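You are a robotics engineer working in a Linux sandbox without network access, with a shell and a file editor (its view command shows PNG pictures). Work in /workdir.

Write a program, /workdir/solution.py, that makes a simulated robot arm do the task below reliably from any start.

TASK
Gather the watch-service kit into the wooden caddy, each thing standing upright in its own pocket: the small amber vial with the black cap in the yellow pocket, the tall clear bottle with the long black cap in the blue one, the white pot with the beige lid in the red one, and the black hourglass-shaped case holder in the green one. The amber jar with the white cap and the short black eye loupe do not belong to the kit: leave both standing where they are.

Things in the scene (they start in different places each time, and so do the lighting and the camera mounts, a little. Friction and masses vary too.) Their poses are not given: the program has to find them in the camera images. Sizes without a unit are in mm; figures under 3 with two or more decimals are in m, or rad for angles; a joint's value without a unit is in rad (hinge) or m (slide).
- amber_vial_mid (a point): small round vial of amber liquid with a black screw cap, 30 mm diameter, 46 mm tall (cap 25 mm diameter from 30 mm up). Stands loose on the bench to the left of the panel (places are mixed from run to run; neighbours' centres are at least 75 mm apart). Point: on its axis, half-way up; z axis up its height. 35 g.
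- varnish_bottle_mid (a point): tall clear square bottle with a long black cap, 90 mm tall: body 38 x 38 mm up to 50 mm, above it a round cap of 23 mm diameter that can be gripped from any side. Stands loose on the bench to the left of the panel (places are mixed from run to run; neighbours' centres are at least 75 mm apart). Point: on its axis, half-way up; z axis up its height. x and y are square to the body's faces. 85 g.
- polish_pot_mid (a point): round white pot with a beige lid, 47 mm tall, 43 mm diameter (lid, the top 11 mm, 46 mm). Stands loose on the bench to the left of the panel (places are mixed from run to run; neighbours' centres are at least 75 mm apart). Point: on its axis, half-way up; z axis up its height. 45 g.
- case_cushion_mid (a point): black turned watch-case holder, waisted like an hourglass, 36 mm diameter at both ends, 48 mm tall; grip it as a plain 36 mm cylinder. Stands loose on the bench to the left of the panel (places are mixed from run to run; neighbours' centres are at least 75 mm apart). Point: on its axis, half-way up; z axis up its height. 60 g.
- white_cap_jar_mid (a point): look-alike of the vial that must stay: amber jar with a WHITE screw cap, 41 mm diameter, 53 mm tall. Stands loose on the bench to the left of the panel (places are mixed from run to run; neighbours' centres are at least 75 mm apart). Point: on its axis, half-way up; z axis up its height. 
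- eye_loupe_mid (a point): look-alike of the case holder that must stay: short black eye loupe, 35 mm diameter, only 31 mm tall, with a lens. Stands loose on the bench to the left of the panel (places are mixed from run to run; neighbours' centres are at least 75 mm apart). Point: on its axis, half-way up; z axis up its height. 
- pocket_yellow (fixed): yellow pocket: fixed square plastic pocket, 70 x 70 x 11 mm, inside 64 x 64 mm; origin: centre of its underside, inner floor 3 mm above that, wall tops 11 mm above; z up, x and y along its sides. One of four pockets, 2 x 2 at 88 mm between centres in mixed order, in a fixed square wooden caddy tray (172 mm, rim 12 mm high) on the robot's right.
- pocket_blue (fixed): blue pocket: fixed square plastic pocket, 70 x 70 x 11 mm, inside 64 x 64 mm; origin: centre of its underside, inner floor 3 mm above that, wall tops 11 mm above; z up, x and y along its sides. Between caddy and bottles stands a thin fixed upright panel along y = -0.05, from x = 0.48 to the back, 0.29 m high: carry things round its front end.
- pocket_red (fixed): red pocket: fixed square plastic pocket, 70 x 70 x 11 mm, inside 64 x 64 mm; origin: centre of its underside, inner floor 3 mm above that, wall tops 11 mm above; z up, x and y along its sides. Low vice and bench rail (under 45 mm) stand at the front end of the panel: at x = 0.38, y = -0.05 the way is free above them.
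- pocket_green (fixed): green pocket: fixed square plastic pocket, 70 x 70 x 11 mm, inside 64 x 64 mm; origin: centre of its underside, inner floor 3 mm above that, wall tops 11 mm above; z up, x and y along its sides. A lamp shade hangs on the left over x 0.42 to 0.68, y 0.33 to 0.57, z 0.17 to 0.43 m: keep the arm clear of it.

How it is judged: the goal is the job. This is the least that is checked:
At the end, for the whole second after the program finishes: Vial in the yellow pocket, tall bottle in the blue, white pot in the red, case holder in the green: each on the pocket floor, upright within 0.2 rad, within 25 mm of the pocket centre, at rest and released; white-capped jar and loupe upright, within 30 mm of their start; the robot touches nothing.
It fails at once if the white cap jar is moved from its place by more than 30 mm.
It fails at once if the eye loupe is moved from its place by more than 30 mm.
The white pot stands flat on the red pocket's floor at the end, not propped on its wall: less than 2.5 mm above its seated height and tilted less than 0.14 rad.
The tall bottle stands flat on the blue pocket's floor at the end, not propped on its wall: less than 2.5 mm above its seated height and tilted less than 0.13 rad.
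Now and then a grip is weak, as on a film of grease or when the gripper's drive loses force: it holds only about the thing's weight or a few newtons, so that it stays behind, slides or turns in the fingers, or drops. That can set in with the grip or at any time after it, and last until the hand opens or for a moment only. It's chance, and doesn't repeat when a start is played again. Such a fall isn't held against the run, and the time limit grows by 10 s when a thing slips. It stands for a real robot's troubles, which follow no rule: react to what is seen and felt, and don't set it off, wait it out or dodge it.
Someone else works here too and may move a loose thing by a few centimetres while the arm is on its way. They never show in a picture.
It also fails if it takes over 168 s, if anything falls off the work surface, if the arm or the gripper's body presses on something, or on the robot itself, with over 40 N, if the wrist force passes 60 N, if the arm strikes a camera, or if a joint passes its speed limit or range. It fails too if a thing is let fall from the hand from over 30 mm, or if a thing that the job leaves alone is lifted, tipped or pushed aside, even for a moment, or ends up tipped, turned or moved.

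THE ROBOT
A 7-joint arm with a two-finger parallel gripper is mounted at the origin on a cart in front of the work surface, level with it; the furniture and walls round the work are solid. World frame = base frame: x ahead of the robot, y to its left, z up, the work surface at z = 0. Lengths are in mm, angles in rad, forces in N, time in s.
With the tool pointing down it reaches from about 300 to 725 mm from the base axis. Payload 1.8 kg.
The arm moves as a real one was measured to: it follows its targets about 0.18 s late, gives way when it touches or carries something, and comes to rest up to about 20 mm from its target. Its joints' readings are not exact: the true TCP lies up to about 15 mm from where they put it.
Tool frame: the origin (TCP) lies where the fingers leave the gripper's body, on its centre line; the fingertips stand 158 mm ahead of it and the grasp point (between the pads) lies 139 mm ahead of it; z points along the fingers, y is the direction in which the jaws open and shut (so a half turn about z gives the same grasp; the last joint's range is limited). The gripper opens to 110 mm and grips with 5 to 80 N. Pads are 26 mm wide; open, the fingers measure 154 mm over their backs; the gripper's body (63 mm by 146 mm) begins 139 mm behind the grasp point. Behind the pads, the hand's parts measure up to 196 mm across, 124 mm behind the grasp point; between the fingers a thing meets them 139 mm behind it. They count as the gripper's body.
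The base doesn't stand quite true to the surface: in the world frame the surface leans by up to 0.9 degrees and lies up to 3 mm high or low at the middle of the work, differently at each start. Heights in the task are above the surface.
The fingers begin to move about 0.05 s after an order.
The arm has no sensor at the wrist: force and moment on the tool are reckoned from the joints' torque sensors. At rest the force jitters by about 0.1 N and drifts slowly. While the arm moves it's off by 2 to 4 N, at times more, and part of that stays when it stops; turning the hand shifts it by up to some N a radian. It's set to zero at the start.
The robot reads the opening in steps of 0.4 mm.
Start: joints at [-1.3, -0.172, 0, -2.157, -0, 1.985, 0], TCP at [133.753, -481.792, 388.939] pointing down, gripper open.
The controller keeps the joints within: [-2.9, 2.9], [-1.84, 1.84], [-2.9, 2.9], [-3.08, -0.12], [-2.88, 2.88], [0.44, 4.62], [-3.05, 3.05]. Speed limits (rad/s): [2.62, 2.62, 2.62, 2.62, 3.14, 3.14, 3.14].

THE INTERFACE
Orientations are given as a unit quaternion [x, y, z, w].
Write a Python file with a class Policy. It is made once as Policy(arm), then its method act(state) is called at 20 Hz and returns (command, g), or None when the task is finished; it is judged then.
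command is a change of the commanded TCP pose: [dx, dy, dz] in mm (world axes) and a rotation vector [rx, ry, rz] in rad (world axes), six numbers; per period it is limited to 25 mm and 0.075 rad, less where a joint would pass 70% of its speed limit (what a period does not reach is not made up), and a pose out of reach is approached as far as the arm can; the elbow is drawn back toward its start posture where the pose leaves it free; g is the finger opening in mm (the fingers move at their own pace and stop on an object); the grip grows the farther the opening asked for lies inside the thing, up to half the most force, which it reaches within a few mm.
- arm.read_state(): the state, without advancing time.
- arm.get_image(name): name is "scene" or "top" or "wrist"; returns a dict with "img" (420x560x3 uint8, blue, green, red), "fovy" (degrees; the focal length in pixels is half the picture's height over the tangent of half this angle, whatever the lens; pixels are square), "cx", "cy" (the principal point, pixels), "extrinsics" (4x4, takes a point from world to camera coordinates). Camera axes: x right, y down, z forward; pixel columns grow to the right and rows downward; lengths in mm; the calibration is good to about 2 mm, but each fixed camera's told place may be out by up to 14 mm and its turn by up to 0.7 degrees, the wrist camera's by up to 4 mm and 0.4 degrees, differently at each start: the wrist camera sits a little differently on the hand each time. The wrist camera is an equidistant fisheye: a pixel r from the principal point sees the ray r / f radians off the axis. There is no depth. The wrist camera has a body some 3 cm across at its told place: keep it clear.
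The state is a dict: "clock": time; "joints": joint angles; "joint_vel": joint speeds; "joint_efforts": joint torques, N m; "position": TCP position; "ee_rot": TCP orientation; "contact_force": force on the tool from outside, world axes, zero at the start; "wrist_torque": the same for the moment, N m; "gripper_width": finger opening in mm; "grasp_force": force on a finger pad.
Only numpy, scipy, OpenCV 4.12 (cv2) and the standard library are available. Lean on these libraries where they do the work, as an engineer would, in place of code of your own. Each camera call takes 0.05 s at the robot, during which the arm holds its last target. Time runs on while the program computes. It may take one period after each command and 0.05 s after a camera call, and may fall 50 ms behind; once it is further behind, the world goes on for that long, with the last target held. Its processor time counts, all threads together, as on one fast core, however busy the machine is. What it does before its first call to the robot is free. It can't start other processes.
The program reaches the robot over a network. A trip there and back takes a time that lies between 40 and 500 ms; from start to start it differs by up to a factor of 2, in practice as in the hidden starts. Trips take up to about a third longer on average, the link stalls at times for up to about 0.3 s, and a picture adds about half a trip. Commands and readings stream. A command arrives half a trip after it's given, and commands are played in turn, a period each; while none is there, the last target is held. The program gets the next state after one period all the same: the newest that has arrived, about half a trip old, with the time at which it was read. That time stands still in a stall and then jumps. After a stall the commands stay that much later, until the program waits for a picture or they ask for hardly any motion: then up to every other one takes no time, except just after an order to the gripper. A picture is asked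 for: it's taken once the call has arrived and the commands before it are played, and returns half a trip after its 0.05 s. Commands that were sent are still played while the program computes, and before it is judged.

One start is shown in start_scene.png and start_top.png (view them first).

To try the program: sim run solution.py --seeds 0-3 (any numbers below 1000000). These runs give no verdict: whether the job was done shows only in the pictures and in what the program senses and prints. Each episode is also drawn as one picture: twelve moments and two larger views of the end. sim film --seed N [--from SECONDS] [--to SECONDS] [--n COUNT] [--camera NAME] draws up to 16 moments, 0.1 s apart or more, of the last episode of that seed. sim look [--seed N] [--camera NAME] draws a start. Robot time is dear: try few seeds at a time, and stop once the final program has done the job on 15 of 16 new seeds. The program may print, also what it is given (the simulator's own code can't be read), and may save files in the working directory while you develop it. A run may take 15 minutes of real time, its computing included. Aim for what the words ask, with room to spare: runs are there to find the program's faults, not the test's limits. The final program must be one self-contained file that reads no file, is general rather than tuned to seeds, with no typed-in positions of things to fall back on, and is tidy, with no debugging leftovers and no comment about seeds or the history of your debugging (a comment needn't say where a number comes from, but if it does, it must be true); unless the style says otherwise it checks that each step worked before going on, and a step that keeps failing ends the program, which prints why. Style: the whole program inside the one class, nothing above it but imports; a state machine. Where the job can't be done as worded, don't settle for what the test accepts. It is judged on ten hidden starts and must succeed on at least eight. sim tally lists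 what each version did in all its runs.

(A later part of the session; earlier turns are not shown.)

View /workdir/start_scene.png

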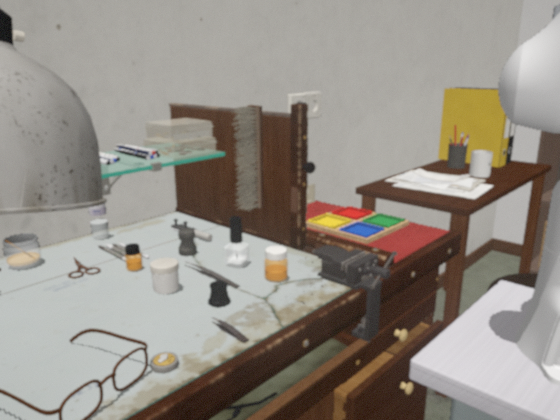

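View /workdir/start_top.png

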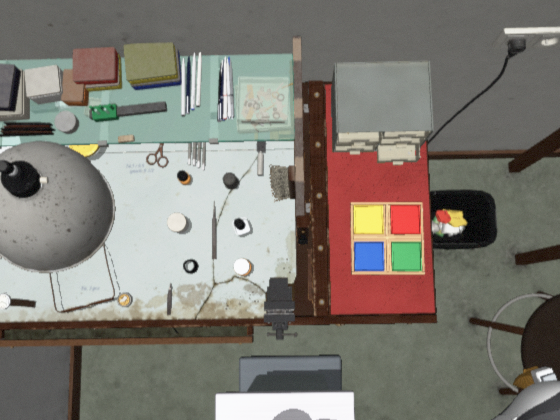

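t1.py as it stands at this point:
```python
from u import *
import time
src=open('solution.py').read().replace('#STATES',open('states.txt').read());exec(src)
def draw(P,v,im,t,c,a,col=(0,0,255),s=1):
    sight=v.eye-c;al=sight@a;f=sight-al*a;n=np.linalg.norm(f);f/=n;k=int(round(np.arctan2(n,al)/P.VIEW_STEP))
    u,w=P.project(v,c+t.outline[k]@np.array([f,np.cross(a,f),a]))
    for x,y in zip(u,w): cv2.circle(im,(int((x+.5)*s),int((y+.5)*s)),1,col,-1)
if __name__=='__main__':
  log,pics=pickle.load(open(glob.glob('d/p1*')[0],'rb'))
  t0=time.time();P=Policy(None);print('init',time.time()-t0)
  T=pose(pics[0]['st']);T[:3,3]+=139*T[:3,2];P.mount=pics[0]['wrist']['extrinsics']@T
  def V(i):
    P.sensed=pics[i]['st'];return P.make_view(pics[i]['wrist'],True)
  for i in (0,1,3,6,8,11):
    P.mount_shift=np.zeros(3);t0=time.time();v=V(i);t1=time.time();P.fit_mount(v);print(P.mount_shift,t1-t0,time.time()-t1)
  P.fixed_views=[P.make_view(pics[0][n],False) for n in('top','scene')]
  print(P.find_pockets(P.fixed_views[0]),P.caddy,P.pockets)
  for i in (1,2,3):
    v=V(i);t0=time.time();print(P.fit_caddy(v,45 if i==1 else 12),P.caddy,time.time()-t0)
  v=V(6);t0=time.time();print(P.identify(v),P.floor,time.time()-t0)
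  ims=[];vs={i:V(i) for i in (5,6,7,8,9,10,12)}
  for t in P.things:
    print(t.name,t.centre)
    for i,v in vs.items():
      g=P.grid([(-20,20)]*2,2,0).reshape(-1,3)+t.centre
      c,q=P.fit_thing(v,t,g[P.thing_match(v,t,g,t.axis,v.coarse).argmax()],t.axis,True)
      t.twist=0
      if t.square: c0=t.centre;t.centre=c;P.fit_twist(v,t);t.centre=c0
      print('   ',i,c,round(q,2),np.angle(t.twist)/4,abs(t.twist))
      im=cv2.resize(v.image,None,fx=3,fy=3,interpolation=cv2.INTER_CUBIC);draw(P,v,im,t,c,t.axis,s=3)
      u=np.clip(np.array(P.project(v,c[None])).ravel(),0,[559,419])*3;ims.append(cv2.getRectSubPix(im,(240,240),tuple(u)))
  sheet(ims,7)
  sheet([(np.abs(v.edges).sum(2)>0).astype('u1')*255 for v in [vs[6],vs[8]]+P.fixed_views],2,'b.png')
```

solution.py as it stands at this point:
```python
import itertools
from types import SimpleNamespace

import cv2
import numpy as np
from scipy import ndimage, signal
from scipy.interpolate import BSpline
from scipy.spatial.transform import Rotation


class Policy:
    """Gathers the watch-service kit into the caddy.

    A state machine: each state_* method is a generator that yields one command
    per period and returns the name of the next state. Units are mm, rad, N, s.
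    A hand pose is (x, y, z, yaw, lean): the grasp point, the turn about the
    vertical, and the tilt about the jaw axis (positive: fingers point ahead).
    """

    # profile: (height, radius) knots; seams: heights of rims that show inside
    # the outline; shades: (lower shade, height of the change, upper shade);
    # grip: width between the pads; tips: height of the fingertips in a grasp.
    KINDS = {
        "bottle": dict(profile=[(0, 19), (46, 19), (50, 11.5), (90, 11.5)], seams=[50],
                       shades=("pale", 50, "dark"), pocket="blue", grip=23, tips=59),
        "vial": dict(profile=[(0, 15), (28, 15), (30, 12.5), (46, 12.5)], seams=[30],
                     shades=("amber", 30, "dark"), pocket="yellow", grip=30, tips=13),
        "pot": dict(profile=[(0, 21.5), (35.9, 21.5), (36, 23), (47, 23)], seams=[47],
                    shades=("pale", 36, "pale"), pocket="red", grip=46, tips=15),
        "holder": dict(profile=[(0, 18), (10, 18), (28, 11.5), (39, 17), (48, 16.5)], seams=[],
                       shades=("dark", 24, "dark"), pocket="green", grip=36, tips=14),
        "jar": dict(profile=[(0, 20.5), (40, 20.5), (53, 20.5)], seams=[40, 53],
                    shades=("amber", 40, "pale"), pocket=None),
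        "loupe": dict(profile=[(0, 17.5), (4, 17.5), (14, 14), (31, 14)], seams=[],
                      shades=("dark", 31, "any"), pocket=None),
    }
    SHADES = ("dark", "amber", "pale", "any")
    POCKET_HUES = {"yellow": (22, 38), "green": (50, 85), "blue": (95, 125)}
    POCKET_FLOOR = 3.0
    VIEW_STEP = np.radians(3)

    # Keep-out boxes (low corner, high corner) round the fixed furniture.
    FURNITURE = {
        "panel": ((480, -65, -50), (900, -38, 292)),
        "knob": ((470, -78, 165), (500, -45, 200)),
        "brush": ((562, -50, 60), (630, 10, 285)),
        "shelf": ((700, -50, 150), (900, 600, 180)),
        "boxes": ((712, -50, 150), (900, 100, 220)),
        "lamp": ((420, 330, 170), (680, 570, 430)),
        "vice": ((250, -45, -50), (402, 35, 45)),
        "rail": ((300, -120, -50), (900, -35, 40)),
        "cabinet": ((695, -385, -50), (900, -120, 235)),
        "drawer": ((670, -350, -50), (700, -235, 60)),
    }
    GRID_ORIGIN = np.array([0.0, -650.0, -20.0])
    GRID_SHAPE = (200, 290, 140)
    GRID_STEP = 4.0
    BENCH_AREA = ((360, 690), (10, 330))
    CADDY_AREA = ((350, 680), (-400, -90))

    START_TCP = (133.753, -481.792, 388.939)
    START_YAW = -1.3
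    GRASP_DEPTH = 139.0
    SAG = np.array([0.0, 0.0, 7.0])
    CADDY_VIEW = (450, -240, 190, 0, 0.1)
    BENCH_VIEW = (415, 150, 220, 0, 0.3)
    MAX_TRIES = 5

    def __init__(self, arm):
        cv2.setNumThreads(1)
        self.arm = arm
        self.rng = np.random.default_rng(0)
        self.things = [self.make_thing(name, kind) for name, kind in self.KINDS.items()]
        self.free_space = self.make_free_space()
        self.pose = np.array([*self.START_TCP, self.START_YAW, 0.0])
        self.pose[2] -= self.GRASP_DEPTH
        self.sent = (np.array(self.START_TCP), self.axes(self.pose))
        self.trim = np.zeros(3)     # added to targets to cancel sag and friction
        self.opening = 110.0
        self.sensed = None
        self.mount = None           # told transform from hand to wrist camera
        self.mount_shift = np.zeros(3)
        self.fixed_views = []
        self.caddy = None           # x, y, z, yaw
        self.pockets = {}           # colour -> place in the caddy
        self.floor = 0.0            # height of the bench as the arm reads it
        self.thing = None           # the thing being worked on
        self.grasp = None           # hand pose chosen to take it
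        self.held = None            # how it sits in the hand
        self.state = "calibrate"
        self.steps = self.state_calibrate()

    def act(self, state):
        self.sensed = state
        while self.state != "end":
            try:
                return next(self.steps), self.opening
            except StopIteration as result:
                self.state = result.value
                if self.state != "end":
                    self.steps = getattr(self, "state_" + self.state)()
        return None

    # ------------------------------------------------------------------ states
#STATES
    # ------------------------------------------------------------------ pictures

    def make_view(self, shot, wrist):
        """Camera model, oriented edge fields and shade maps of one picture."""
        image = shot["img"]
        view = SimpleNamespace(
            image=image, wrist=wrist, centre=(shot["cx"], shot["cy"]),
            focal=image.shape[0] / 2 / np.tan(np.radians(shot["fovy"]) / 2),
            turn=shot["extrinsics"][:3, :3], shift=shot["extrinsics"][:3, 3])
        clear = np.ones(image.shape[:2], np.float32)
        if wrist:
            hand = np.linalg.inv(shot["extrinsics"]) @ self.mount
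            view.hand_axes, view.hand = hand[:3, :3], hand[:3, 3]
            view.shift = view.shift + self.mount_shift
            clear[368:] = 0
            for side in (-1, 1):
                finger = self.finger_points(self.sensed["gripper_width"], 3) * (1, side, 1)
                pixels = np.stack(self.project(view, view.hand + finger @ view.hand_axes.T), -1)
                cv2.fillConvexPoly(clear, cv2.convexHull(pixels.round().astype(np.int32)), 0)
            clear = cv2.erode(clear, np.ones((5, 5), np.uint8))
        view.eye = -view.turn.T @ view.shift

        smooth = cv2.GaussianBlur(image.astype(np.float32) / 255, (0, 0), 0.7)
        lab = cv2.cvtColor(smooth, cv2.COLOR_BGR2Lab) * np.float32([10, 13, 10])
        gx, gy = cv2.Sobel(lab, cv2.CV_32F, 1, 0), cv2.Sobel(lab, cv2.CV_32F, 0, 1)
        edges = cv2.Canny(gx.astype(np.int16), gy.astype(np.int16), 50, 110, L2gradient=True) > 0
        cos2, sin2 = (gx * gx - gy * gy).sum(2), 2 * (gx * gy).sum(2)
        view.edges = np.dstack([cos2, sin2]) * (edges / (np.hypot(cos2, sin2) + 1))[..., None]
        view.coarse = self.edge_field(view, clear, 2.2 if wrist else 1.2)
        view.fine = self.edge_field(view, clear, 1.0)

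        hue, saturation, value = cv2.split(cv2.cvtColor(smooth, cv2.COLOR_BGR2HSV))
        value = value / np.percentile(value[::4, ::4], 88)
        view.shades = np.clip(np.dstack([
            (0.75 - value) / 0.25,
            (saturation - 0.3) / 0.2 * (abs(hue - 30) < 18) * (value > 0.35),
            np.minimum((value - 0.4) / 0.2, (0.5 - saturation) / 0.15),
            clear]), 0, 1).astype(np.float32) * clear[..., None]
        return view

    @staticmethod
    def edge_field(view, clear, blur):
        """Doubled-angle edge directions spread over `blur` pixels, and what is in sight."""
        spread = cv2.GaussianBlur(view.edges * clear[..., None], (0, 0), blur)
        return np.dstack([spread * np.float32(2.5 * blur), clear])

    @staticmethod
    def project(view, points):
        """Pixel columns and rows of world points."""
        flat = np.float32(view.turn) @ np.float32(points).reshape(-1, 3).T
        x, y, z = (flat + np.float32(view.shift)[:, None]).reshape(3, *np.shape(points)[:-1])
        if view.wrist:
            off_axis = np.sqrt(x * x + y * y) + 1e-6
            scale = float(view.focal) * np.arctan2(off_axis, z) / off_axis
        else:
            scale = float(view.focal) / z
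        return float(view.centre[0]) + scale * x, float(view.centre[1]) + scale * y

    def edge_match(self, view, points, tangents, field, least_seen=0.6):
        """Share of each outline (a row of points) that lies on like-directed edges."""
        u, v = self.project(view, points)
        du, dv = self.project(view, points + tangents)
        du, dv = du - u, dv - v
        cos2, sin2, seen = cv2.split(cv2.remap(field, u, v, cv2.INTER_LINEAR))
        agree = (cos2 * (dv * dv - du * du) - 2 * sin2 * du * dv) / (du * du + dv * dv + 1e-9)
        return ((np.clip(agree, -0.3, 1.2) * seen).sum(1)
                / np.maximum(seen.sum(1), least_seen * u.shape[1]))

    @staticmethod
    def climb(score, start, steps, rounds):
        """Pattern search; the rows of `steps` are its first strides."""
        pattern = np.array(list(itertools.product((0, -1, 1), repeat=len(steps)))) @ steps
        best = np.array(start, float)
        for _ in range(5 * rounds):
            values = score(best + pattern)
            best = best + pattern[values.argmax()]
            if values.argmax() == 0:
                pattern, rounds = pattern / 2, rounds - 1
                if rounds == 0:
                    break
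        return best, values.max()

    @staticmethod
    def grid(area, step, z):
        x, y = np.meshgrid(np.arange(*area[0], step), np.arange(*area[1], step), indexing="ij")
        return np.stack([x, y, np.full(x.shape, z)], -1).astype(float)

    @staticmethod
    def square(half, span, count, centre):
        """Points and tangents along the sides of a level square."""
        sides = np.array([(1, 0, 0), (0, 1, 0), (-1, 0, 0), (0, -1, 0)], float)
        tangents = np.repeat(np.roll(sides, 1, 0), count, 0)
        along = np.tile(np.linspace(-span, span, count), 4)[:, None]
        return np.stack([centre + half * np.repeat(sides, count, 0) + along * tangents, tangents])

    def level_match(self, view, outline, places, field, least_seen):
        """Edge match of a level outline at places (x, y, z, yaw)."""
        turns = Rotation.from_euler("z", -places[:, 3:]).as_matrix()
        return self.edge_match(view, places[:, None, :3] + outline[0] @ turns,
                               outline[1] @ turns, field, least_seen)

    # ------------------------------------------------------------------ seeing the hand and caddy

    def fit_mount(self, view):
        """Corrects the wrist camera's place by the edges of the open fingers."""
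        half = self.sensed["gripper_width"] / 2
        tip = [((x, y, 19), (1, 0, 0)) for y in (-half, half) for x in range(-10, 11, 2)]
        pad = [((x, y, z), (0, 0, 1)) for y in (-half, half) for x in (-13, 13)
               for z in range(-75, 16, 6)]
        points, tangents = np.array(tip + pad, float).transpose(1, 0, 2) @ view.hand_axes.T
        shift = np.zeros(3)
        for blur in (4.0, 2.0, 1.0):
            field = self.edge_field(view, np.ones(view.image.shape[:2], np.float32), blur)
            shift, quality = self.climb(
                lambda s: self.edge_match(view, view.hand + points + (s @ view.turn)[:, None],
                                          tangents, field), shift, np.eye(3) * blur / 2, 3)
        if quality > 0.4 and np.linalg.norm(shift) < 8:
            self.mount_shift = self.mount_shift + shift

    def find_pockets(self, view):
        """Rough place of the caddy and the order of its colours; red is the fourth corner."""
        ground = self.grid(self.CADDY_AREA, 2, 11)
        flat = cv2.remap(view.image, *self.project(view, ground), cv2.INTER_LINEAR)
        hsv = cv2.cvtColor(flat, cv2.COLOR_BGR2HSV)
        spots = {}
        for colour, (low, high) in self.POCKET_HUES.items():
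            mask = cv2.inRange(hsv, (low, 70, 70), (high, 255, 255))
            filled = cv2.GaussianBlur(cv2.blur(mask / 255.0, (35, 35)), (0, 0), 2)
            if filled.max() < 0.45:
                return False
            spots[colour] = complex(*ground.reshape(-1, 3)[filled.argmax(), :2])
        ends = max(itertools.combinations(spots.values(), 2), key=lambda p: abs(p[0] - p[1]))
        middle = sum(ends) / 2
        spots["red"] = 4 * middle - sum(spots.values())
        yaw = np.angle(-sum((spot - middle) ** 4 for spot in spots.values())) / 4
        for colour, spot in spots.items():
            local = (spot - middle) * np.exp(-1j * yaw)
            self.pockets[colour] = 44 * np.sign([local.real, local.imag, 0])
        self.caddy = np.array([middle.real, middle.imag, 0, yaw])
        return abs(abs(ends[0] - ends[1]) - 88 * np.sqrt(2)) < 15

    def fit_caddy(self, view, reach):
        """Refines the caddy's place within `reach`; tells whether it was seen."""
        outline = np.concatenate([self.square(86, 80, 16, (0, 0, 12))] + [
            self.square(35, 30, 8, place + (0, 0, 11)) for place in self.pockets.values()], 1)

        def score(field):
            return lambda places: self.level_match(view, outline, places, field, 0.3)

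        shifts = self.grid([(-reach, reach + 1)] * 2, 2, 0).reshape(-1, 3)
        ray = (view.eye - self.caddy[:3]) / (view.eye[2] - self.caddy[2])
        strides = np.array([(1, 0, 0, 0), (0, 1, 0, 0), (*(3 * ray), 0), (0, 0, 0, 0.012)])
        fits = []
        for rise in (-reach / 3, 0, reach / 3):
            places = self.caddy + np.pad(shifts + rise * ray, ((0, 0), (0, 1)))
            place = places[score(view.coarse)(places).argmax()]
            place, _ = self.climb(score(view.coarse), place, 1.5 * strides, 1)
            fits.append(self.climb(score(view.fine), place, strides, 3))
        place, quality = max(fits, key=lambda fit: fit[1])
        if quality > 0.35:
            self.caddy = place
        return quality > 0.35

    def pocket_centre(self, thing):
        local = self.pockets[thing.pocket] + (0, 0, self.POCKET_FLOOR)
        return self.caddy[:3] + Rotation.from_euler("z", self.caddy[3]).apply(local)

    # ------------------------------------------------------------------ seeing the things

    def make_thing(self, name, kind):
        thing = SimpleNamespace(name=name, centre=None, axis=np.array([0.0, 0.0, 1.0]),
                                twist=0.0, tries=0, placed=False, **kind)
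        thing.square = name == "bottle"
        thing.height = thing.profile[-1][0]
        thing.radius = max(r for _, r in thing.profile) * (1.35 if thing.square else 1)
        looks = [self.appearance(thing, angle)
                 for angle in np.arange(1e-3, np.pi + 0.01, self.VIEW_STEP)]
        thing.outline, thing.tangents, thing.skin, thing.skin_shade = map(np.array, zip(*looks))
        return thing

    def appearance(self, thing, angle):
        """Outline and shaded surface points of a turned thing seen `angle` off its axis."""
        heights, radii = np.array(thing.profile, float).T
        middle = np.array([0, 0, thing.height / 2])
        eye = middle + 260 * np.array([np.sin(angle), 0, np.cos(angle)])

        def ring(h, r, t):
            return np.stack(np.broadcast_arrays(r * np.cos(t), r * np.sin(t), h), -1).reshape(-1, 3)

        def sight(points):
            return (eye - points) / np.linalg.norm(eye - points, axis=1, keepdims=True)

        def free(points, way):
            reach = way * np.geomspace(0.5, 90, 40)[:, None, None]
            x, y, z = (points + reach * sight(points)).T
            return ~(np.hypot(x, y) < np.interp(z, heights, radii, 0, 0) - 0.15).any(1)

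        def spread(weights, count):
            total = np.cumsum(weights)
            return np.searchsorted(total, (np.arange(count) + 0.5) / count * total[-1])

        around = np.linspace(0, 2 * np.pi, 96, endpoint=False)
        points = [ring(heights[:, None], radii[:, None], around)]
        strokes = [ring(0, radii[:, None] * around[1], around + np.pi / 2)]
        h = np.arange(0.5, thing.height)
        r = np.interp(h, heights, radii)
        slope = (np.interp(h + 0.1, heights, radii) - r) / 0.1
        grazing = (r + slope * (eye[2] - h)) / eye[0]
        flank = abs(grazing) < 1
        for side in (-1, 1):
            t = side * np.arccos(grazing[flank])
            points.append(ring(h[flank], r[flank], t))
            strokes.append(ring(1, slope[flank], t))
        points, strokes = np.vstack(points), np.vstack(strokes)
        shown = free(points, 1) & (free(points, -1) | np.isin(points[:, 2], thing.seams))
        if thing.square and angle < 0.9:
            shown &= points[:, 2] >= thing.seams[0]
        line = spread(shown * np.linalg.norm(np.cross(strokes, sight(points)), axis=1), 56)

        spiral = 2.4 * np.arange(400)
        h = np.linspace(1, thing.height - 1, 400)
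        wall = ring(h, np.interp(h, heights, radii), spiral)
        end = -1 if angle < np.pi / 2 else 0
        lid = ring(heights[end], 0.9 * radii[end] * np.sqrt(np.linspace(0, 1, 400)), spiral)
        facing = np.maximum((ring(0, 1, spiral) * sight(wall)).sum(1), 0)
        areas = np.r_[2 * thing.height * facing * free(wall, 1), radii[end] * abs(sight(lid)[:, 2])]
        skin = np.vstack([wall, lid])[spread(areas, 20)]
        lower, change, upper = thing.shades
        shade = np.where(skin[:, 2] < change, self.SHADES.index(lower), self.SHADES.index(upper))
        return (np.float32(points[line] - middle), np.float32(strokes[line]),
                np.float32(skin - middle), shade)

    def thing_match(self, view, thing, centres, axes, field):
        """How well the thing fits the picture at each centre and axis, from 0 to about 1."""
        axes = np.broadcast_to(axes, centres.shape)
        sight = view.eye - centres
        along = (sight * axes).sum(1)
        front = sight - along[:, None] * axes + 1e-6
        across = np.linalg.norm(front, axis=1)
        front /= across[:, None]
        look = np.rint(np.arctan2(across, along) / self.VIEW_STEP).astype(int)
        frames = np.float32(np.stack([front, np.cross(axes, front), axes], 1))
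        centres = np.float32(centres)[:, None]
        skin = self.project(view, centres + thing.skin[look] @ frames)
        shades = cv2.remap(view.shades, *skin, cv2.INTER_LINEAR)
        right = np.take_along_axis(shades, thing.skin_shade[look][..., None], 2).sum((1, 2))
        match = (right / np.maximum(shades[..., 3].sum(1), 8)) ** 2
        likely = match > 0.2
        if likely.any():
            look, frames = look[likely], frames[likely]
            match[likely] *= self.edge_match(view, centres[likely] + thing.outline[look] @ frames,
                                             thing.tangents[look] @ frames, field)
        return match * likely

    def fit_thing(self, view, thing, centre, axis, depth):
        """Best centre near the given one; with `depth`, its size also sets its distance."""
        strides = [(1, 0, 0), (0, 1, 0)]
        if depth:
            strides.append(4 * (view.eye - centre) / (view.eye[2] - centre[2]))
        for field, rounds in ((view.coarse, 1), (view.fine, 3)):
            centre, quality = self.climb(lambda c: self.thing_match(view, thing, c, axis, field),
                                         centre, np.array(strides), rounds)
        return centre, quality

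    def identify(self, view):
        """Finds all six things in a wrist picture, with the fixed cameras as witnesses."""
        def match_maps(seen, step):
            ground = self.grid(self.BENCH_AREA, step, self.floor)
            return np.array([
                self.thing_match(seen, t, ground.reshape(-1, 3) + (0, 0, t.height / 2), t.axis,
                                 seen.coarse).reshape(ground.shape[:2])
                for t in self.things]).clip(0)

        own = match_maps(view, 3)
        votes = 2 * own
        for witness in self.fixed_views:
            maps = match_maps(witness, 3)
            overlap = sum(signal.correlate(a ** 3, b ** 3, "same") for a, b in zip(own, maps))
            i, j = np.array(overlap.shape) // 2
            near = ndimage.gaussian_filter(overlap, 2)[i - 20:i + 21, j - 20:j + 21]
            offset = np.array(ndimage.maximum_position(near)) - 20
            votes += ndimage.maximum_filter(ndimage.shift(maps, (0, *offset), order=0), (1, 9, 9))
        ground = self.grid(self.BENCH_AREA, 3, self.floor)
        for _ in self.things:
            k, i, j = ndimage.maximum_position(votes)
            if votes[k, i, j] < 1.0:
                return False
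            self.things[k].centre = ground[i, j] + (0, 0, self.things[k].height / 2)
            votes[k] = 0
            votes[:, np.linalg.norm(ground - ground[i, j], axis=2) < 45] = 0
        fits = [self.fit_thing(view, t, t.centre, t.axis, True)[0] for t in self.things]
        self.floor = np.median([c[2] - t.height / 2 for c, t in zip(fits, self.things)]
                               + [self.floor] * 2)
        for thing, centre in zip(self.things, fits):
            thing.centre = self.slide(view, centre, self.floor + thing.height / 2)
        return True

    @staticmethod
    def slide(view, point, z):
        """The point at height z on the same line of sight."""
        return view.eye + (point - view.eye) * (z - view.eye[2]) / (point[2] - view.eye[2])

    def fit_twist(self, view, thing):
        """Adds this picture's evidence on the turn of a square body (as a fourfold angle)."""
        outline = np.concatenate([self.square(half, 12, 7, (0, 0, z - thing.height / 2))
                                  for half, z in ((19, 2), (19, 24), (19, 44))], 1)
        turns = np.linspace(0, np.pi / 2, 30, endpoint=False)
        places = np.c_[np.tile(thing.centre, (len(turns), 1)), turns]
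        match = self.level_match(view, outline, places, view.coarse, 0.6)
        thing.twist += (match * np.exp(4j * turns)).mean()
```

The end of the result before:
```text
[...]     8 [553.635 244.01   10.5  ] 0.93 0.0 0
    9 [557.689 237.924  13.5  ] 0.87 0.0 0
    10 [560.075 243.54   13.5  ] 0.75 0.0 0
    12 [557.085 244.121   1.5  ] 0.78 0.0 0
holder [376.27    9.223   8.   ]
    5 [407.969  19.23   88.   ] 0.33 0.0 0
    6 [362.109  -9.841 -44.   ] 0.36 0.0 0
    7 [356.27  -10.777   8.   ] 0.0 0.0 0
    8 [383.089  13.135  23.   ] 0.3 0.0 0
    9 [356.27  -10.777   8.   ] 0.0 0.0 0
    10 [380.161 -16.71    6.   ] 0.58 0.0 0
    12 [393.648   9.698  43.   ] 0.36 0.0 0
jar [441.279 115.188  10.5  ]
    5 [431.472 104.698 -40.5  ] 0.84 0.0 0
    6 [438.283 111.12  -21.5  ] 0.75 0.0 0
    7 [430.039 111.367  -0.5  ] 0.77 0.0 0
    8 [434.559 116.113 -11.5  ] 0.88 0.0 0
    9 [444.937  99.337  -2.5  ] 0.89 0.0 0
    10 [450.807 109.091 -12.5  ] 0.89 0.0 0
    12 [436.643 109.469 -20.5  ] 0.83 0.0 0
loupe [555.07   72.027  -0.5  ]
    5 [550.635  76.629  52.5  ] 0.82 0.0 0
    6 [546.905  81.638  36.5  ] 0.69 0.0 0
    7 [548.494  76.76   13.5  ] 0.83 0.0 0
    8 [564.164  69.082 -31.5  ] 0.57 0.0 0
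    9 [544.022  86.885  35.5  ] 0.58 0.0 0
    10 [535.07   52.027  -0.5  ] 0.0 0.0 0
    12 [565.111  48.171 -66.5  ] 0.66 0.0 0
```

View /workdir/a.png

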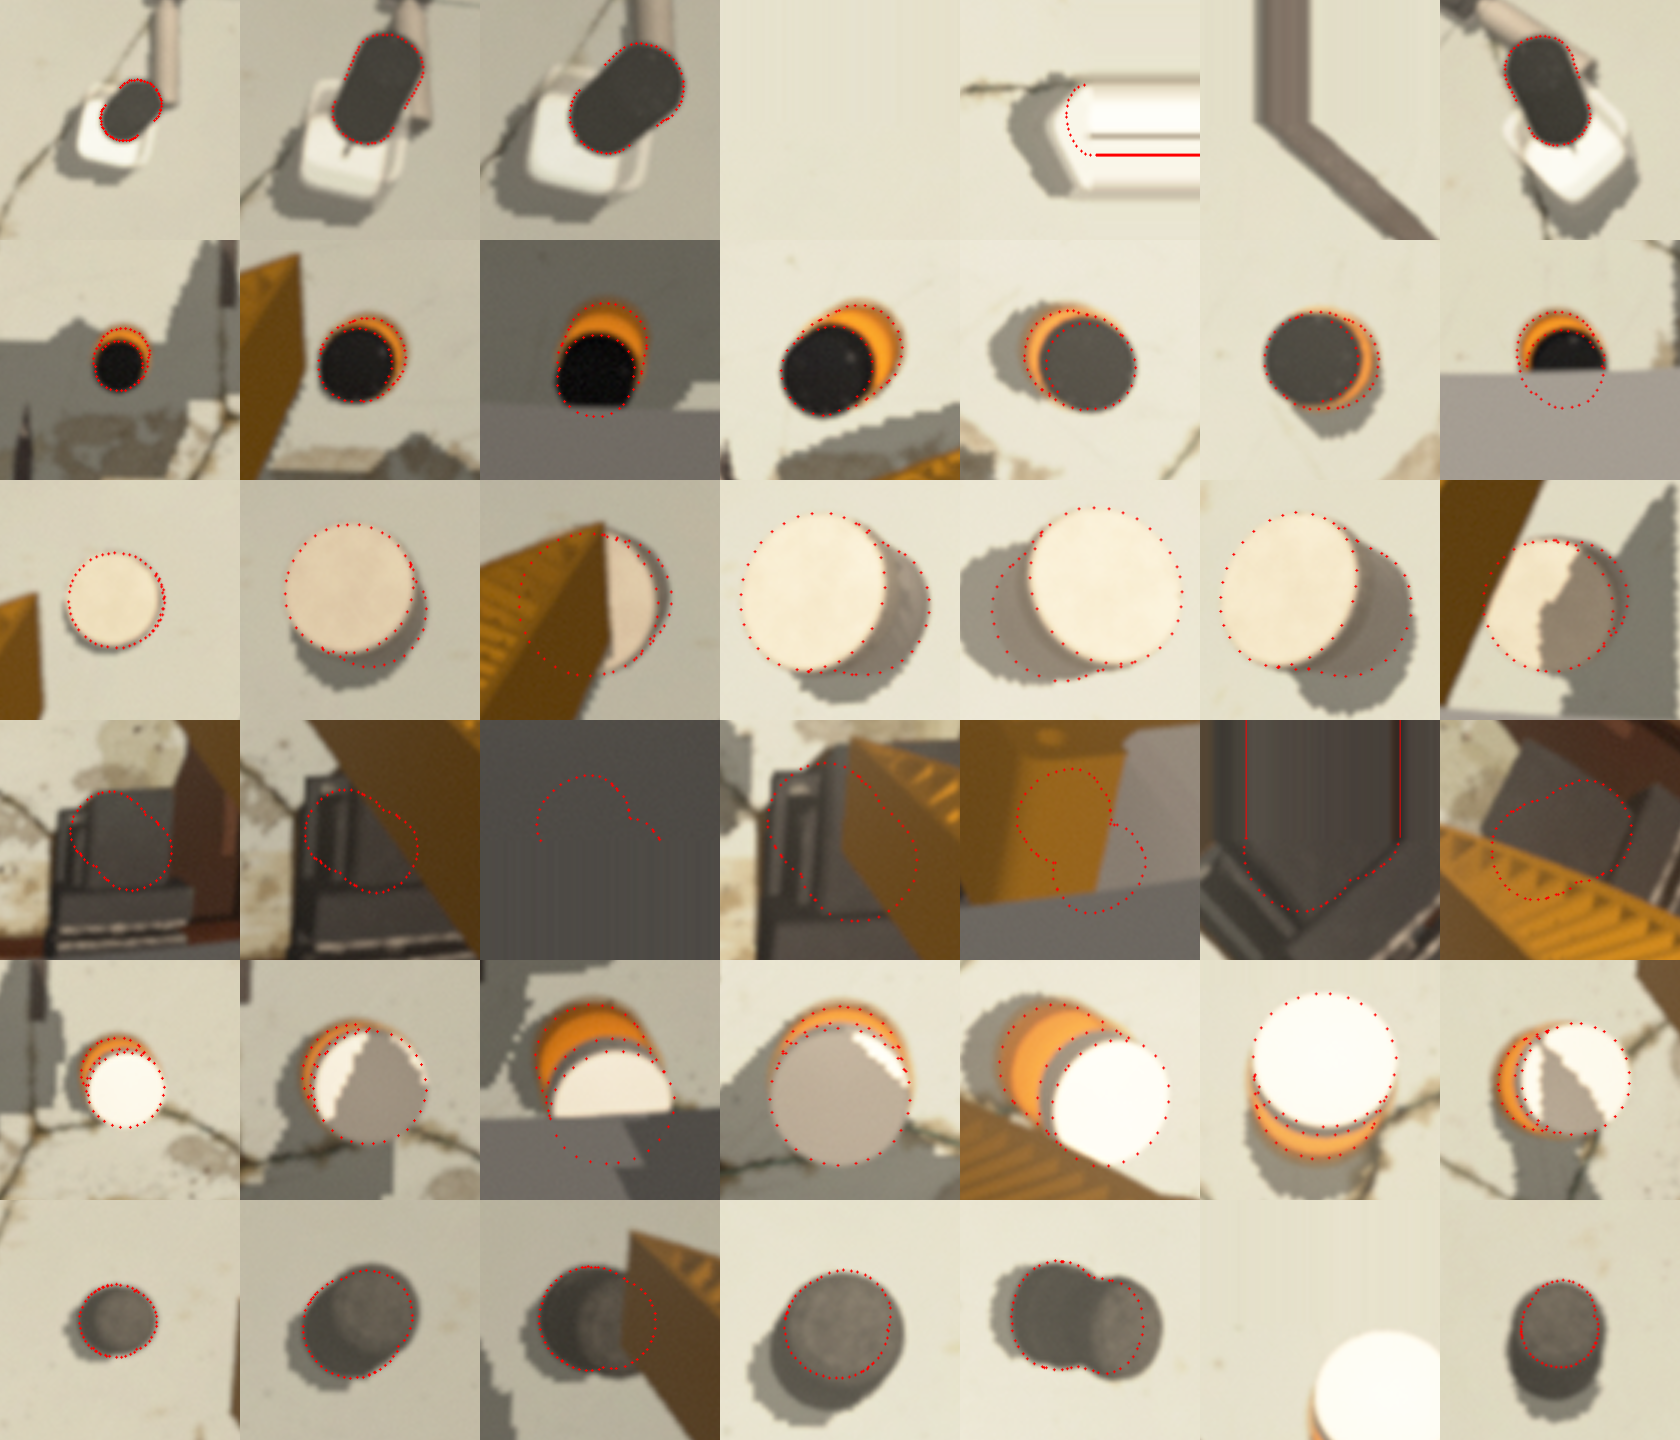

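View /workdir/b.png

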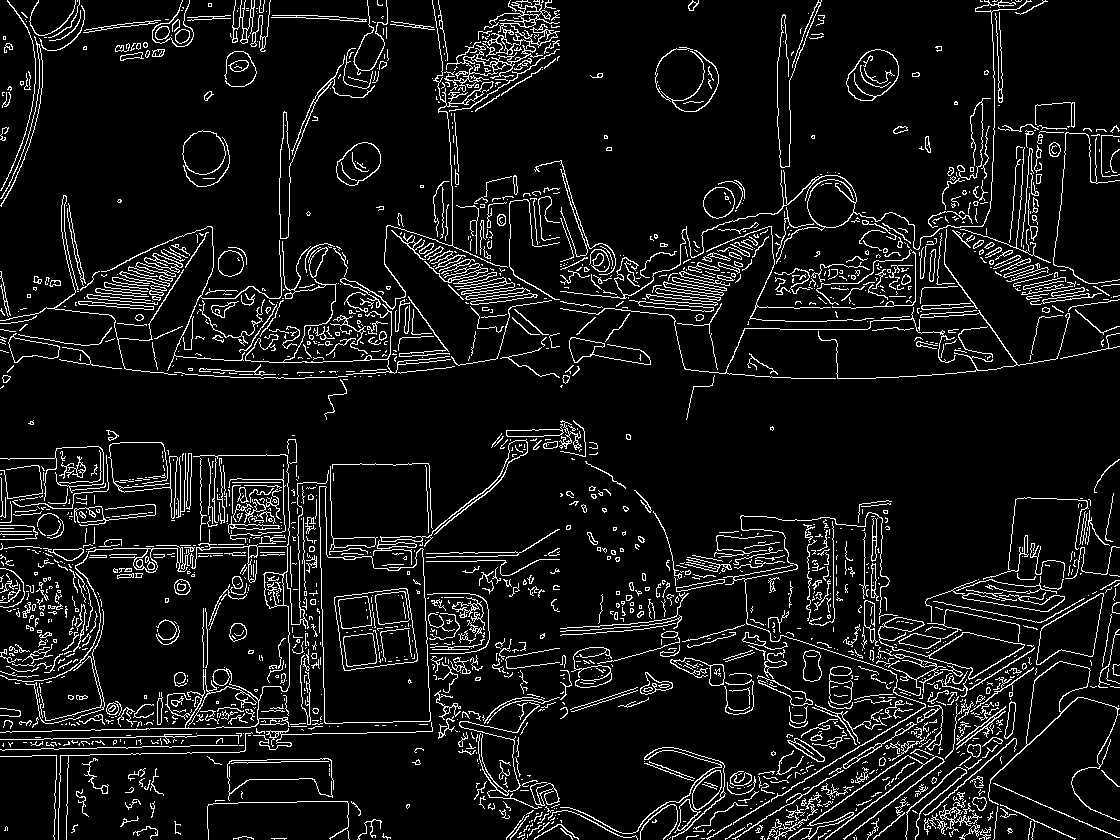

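```bash
cd /workdir; cat > ed.py <<'E'
def rep(a,b,f='solution.py'):
    s=open(f).read(); assert s.count(a)==1,(s.count(a),a); open(f,'w').write(s.replace(a,b))
def between(a,b,new,f='solution.py'):
    s=open(f).read(); assert s.count(a)==1,(s.count(a),a); i=s.index(a); j=s.index(b,i); open(f,'w').write(s[:i]+new+s[j:])
E
python3 - <<'E'
from ed import *
between("        gx, gy = cv2.Sobel(lab","        view.coarse =",'''        view.edges = []
        for channels in (lab[..., :1], lab[..., 1:]):
            gx, gy = (np.atleast_3d(cv2.Sobel(channels, cv2.CV_32F, k, 1 - k)) for k in (1, 0))
            thin = cv2.Canny(gx.astype(np.int16), gy.astype(np.int16), 50, 100, L2gradient=True) > 0
            doubled = np.dstack([(gx * gx - gy * gy).sum(2), 2 * (gx * gy).sum(2)])
            view.edges.append(doubled * (thin / (np.linalg.norm(doubled, axis=2) + 1))[..., None])
''')
between("        spread = cv2.GaussianBlur(view.edges","        return np.dstack([spread",'''        light, colour = (cv2.GaussianBlur(e * clear[..., None], (0, 0), blur) for e in view.edges)
        spread = np.where((light ** 2 - 0.6 * colour ** 2).sum(2, keepdims=True) > 0,
                          light, 0.8 * colour)
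''')
rep('''(14, 14), (31, 14)], seams=[],
                      shades=("dark", 31, "any")''','''(14, 14), (30.9, 14), (31, 11)], seams=[31],
                      shades=("dark", 31, "any")''')
rep('''        return (np.float32(points[line]''','''        if thing.name == "loupe" and angle < 0.35:
            shade[np.hypot(*skin[:, :2].T) < 8] = self.SHADES.index("pale")     # bench through the lens
        return (np.float32(points[line]''')
between("        for _ in self.things:\n            k, i, j","        fits = [self.fit_thing",'''        best = votes.max(0) * (self.room(ground + (0, 0, 20)) > 15)
        sites, scores = [], []
        for _ in range(len(self.things) + 3):
            apart = np.linalg.norm(ground - ground[ndimage.maximum_position(best)], axis=2)
            best[apart < 45] = 0
            sites.append(ground[apart < 15][votes[:, apart < 15].argmax(1)])
            scores.append(votes[:, apart < 15].max(1))
        self.scores = np.array(scores)
        for site, k in zip(*linear_sum_assignment(scores, maximize=True)):
            if scores[site][k] < 1.2:
                return False
            self.things[k].centre = sites[site][k] + (0, 0, self.things[k].height / 2)
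''')
rep("from scipy.spatial","from scipy.optimize import linear_sum_assignment\nfrom scipy.spatial")
rep("    def make_free_space(self): return 0\n",'''
    def make_free_space(self):
        """Distance to the nearest furniture on a grid."""
        ticks = np.ix_(*(np.float32(o + self.GRID_STEP * np.arange(n))
                         for o, n in zip(self.GRID_ORIGIN, self.GRID_SHAPE)))
        nearest = np.full(self.GRID_SHAPE, 200, np.float32)
        for low, high in self.FURNITURE.values():
            x, y, z = (np.maximum(a - t, t - b) for t, a, b in zip(ticks, low, high))
            outside = np.sqrt(x.clip(0) ** 2 + y.clip(0) ** 2 + z.clip(0) ** 2)
            nearest = np.minimum(nearest, outside + np.maximum(np.maximum(x, y), z).clip(None, 0))
        return nearest

    def room(self, points):
        """Distance from points to the furniture."""
        cells = ((points - self.GRID_ORIGIN) / self.GRID_STEP + 0.5).astype(int)
        return self.free_space.take(
            np.ravel_multi_index(np.moveaxis(cells, -1, 0), self.GRID_SHAPE, mode="clip"))
''','states.txt')
E
sed -i 's/P.floor,time.time()-t0)/P.floor,time.time()-t0);print(P.scores)/' t1.py
OMP_NUM_THREADS=1 python3 t1.py
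cat > t2.py <<'E'
from t1 import *
log,pics=pickle.load(open(glob.glob('d/p1*')[0],'rb'))
P=Policy(None)
T=pose(pics[0]['st']);T[:3,3]+=139*T[:3,2];P.mount=pics[0]['wrist']['extrinsics']@T
def V(i):
    P.sensed=pics[i]['st'];return P.make_view(pics[i]['wrist'],True)
P.fit_mount(V(0))
ims=[]
for p,ii in [((658,74,70),(6,7,12)),((440,217,25),(6,8,10)),((555,243,30),(6,8,10)),((552,75,25),(6,8,9)),((655,215,10),(5,6,7))]:
  for i in ii:
    v=V(i);u=np.array(P.project(v,np.array([p]))).ravel();ims.append(cv2.getRectSubPix(v.image,(80,80),tuple(u.round())))
sheet(ims,5,'b.png',s=4)
E
python3 t2.py
```

View /workdir/a.png

```text
init 0.7549543380737305
Traceback (most recent call last):
  File "/workdir/t1.py", line 15, in <module>
    P.mount_shift=np.zeros(3);t0=time.time();v=V(i);t1=time.time();P.fit_mount(v);print(P.mount_shift,t1-t0,time.time()-t1)
                                               ~^^^
  File "/workdir/t1.py", line 13, in V
    P.sensed=pics[i]['st'];return P.make_view(pics[i]['wrist'],True)
                                  ~~~~~~~~~~~^^^^^^^^^^^^^^^^^^^^^^^
  File "<string>", line 169, in make_view
cv2.error: OpenCV(4.12.0) /io/opencv/modules/imgproc/src/canny.cpp:864: error: (-215:Assertion failed) _dx.type() == CV_16SC1 || _dx.type() == CV_16SC3 in function 'Canny'

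Traceback (most recent call last):
  File "/workdir/t2.py", line 7, in <module>
    P.fit_mount(V(0))
                ~^^^
  File "/workdir/t2.py", line 6, in V
    P.sensed=pics[i]['st'];return P.make_view(pics[i]['wrist'],True)
                                  ~~~~~~~~~~~^^^^^^^^^^^^^^^^^^^^^^^
  File "<string>", line 169, in make_view
cv2.error: OpenCV(4.12.0) /io/opencv/modules/imgproc/src/canny.cpp:864: error: (-215:Assertion failed) _dx.type() == CV_16SC1 || _dx.type() == CV_16SC3 in function 'Canny'
```

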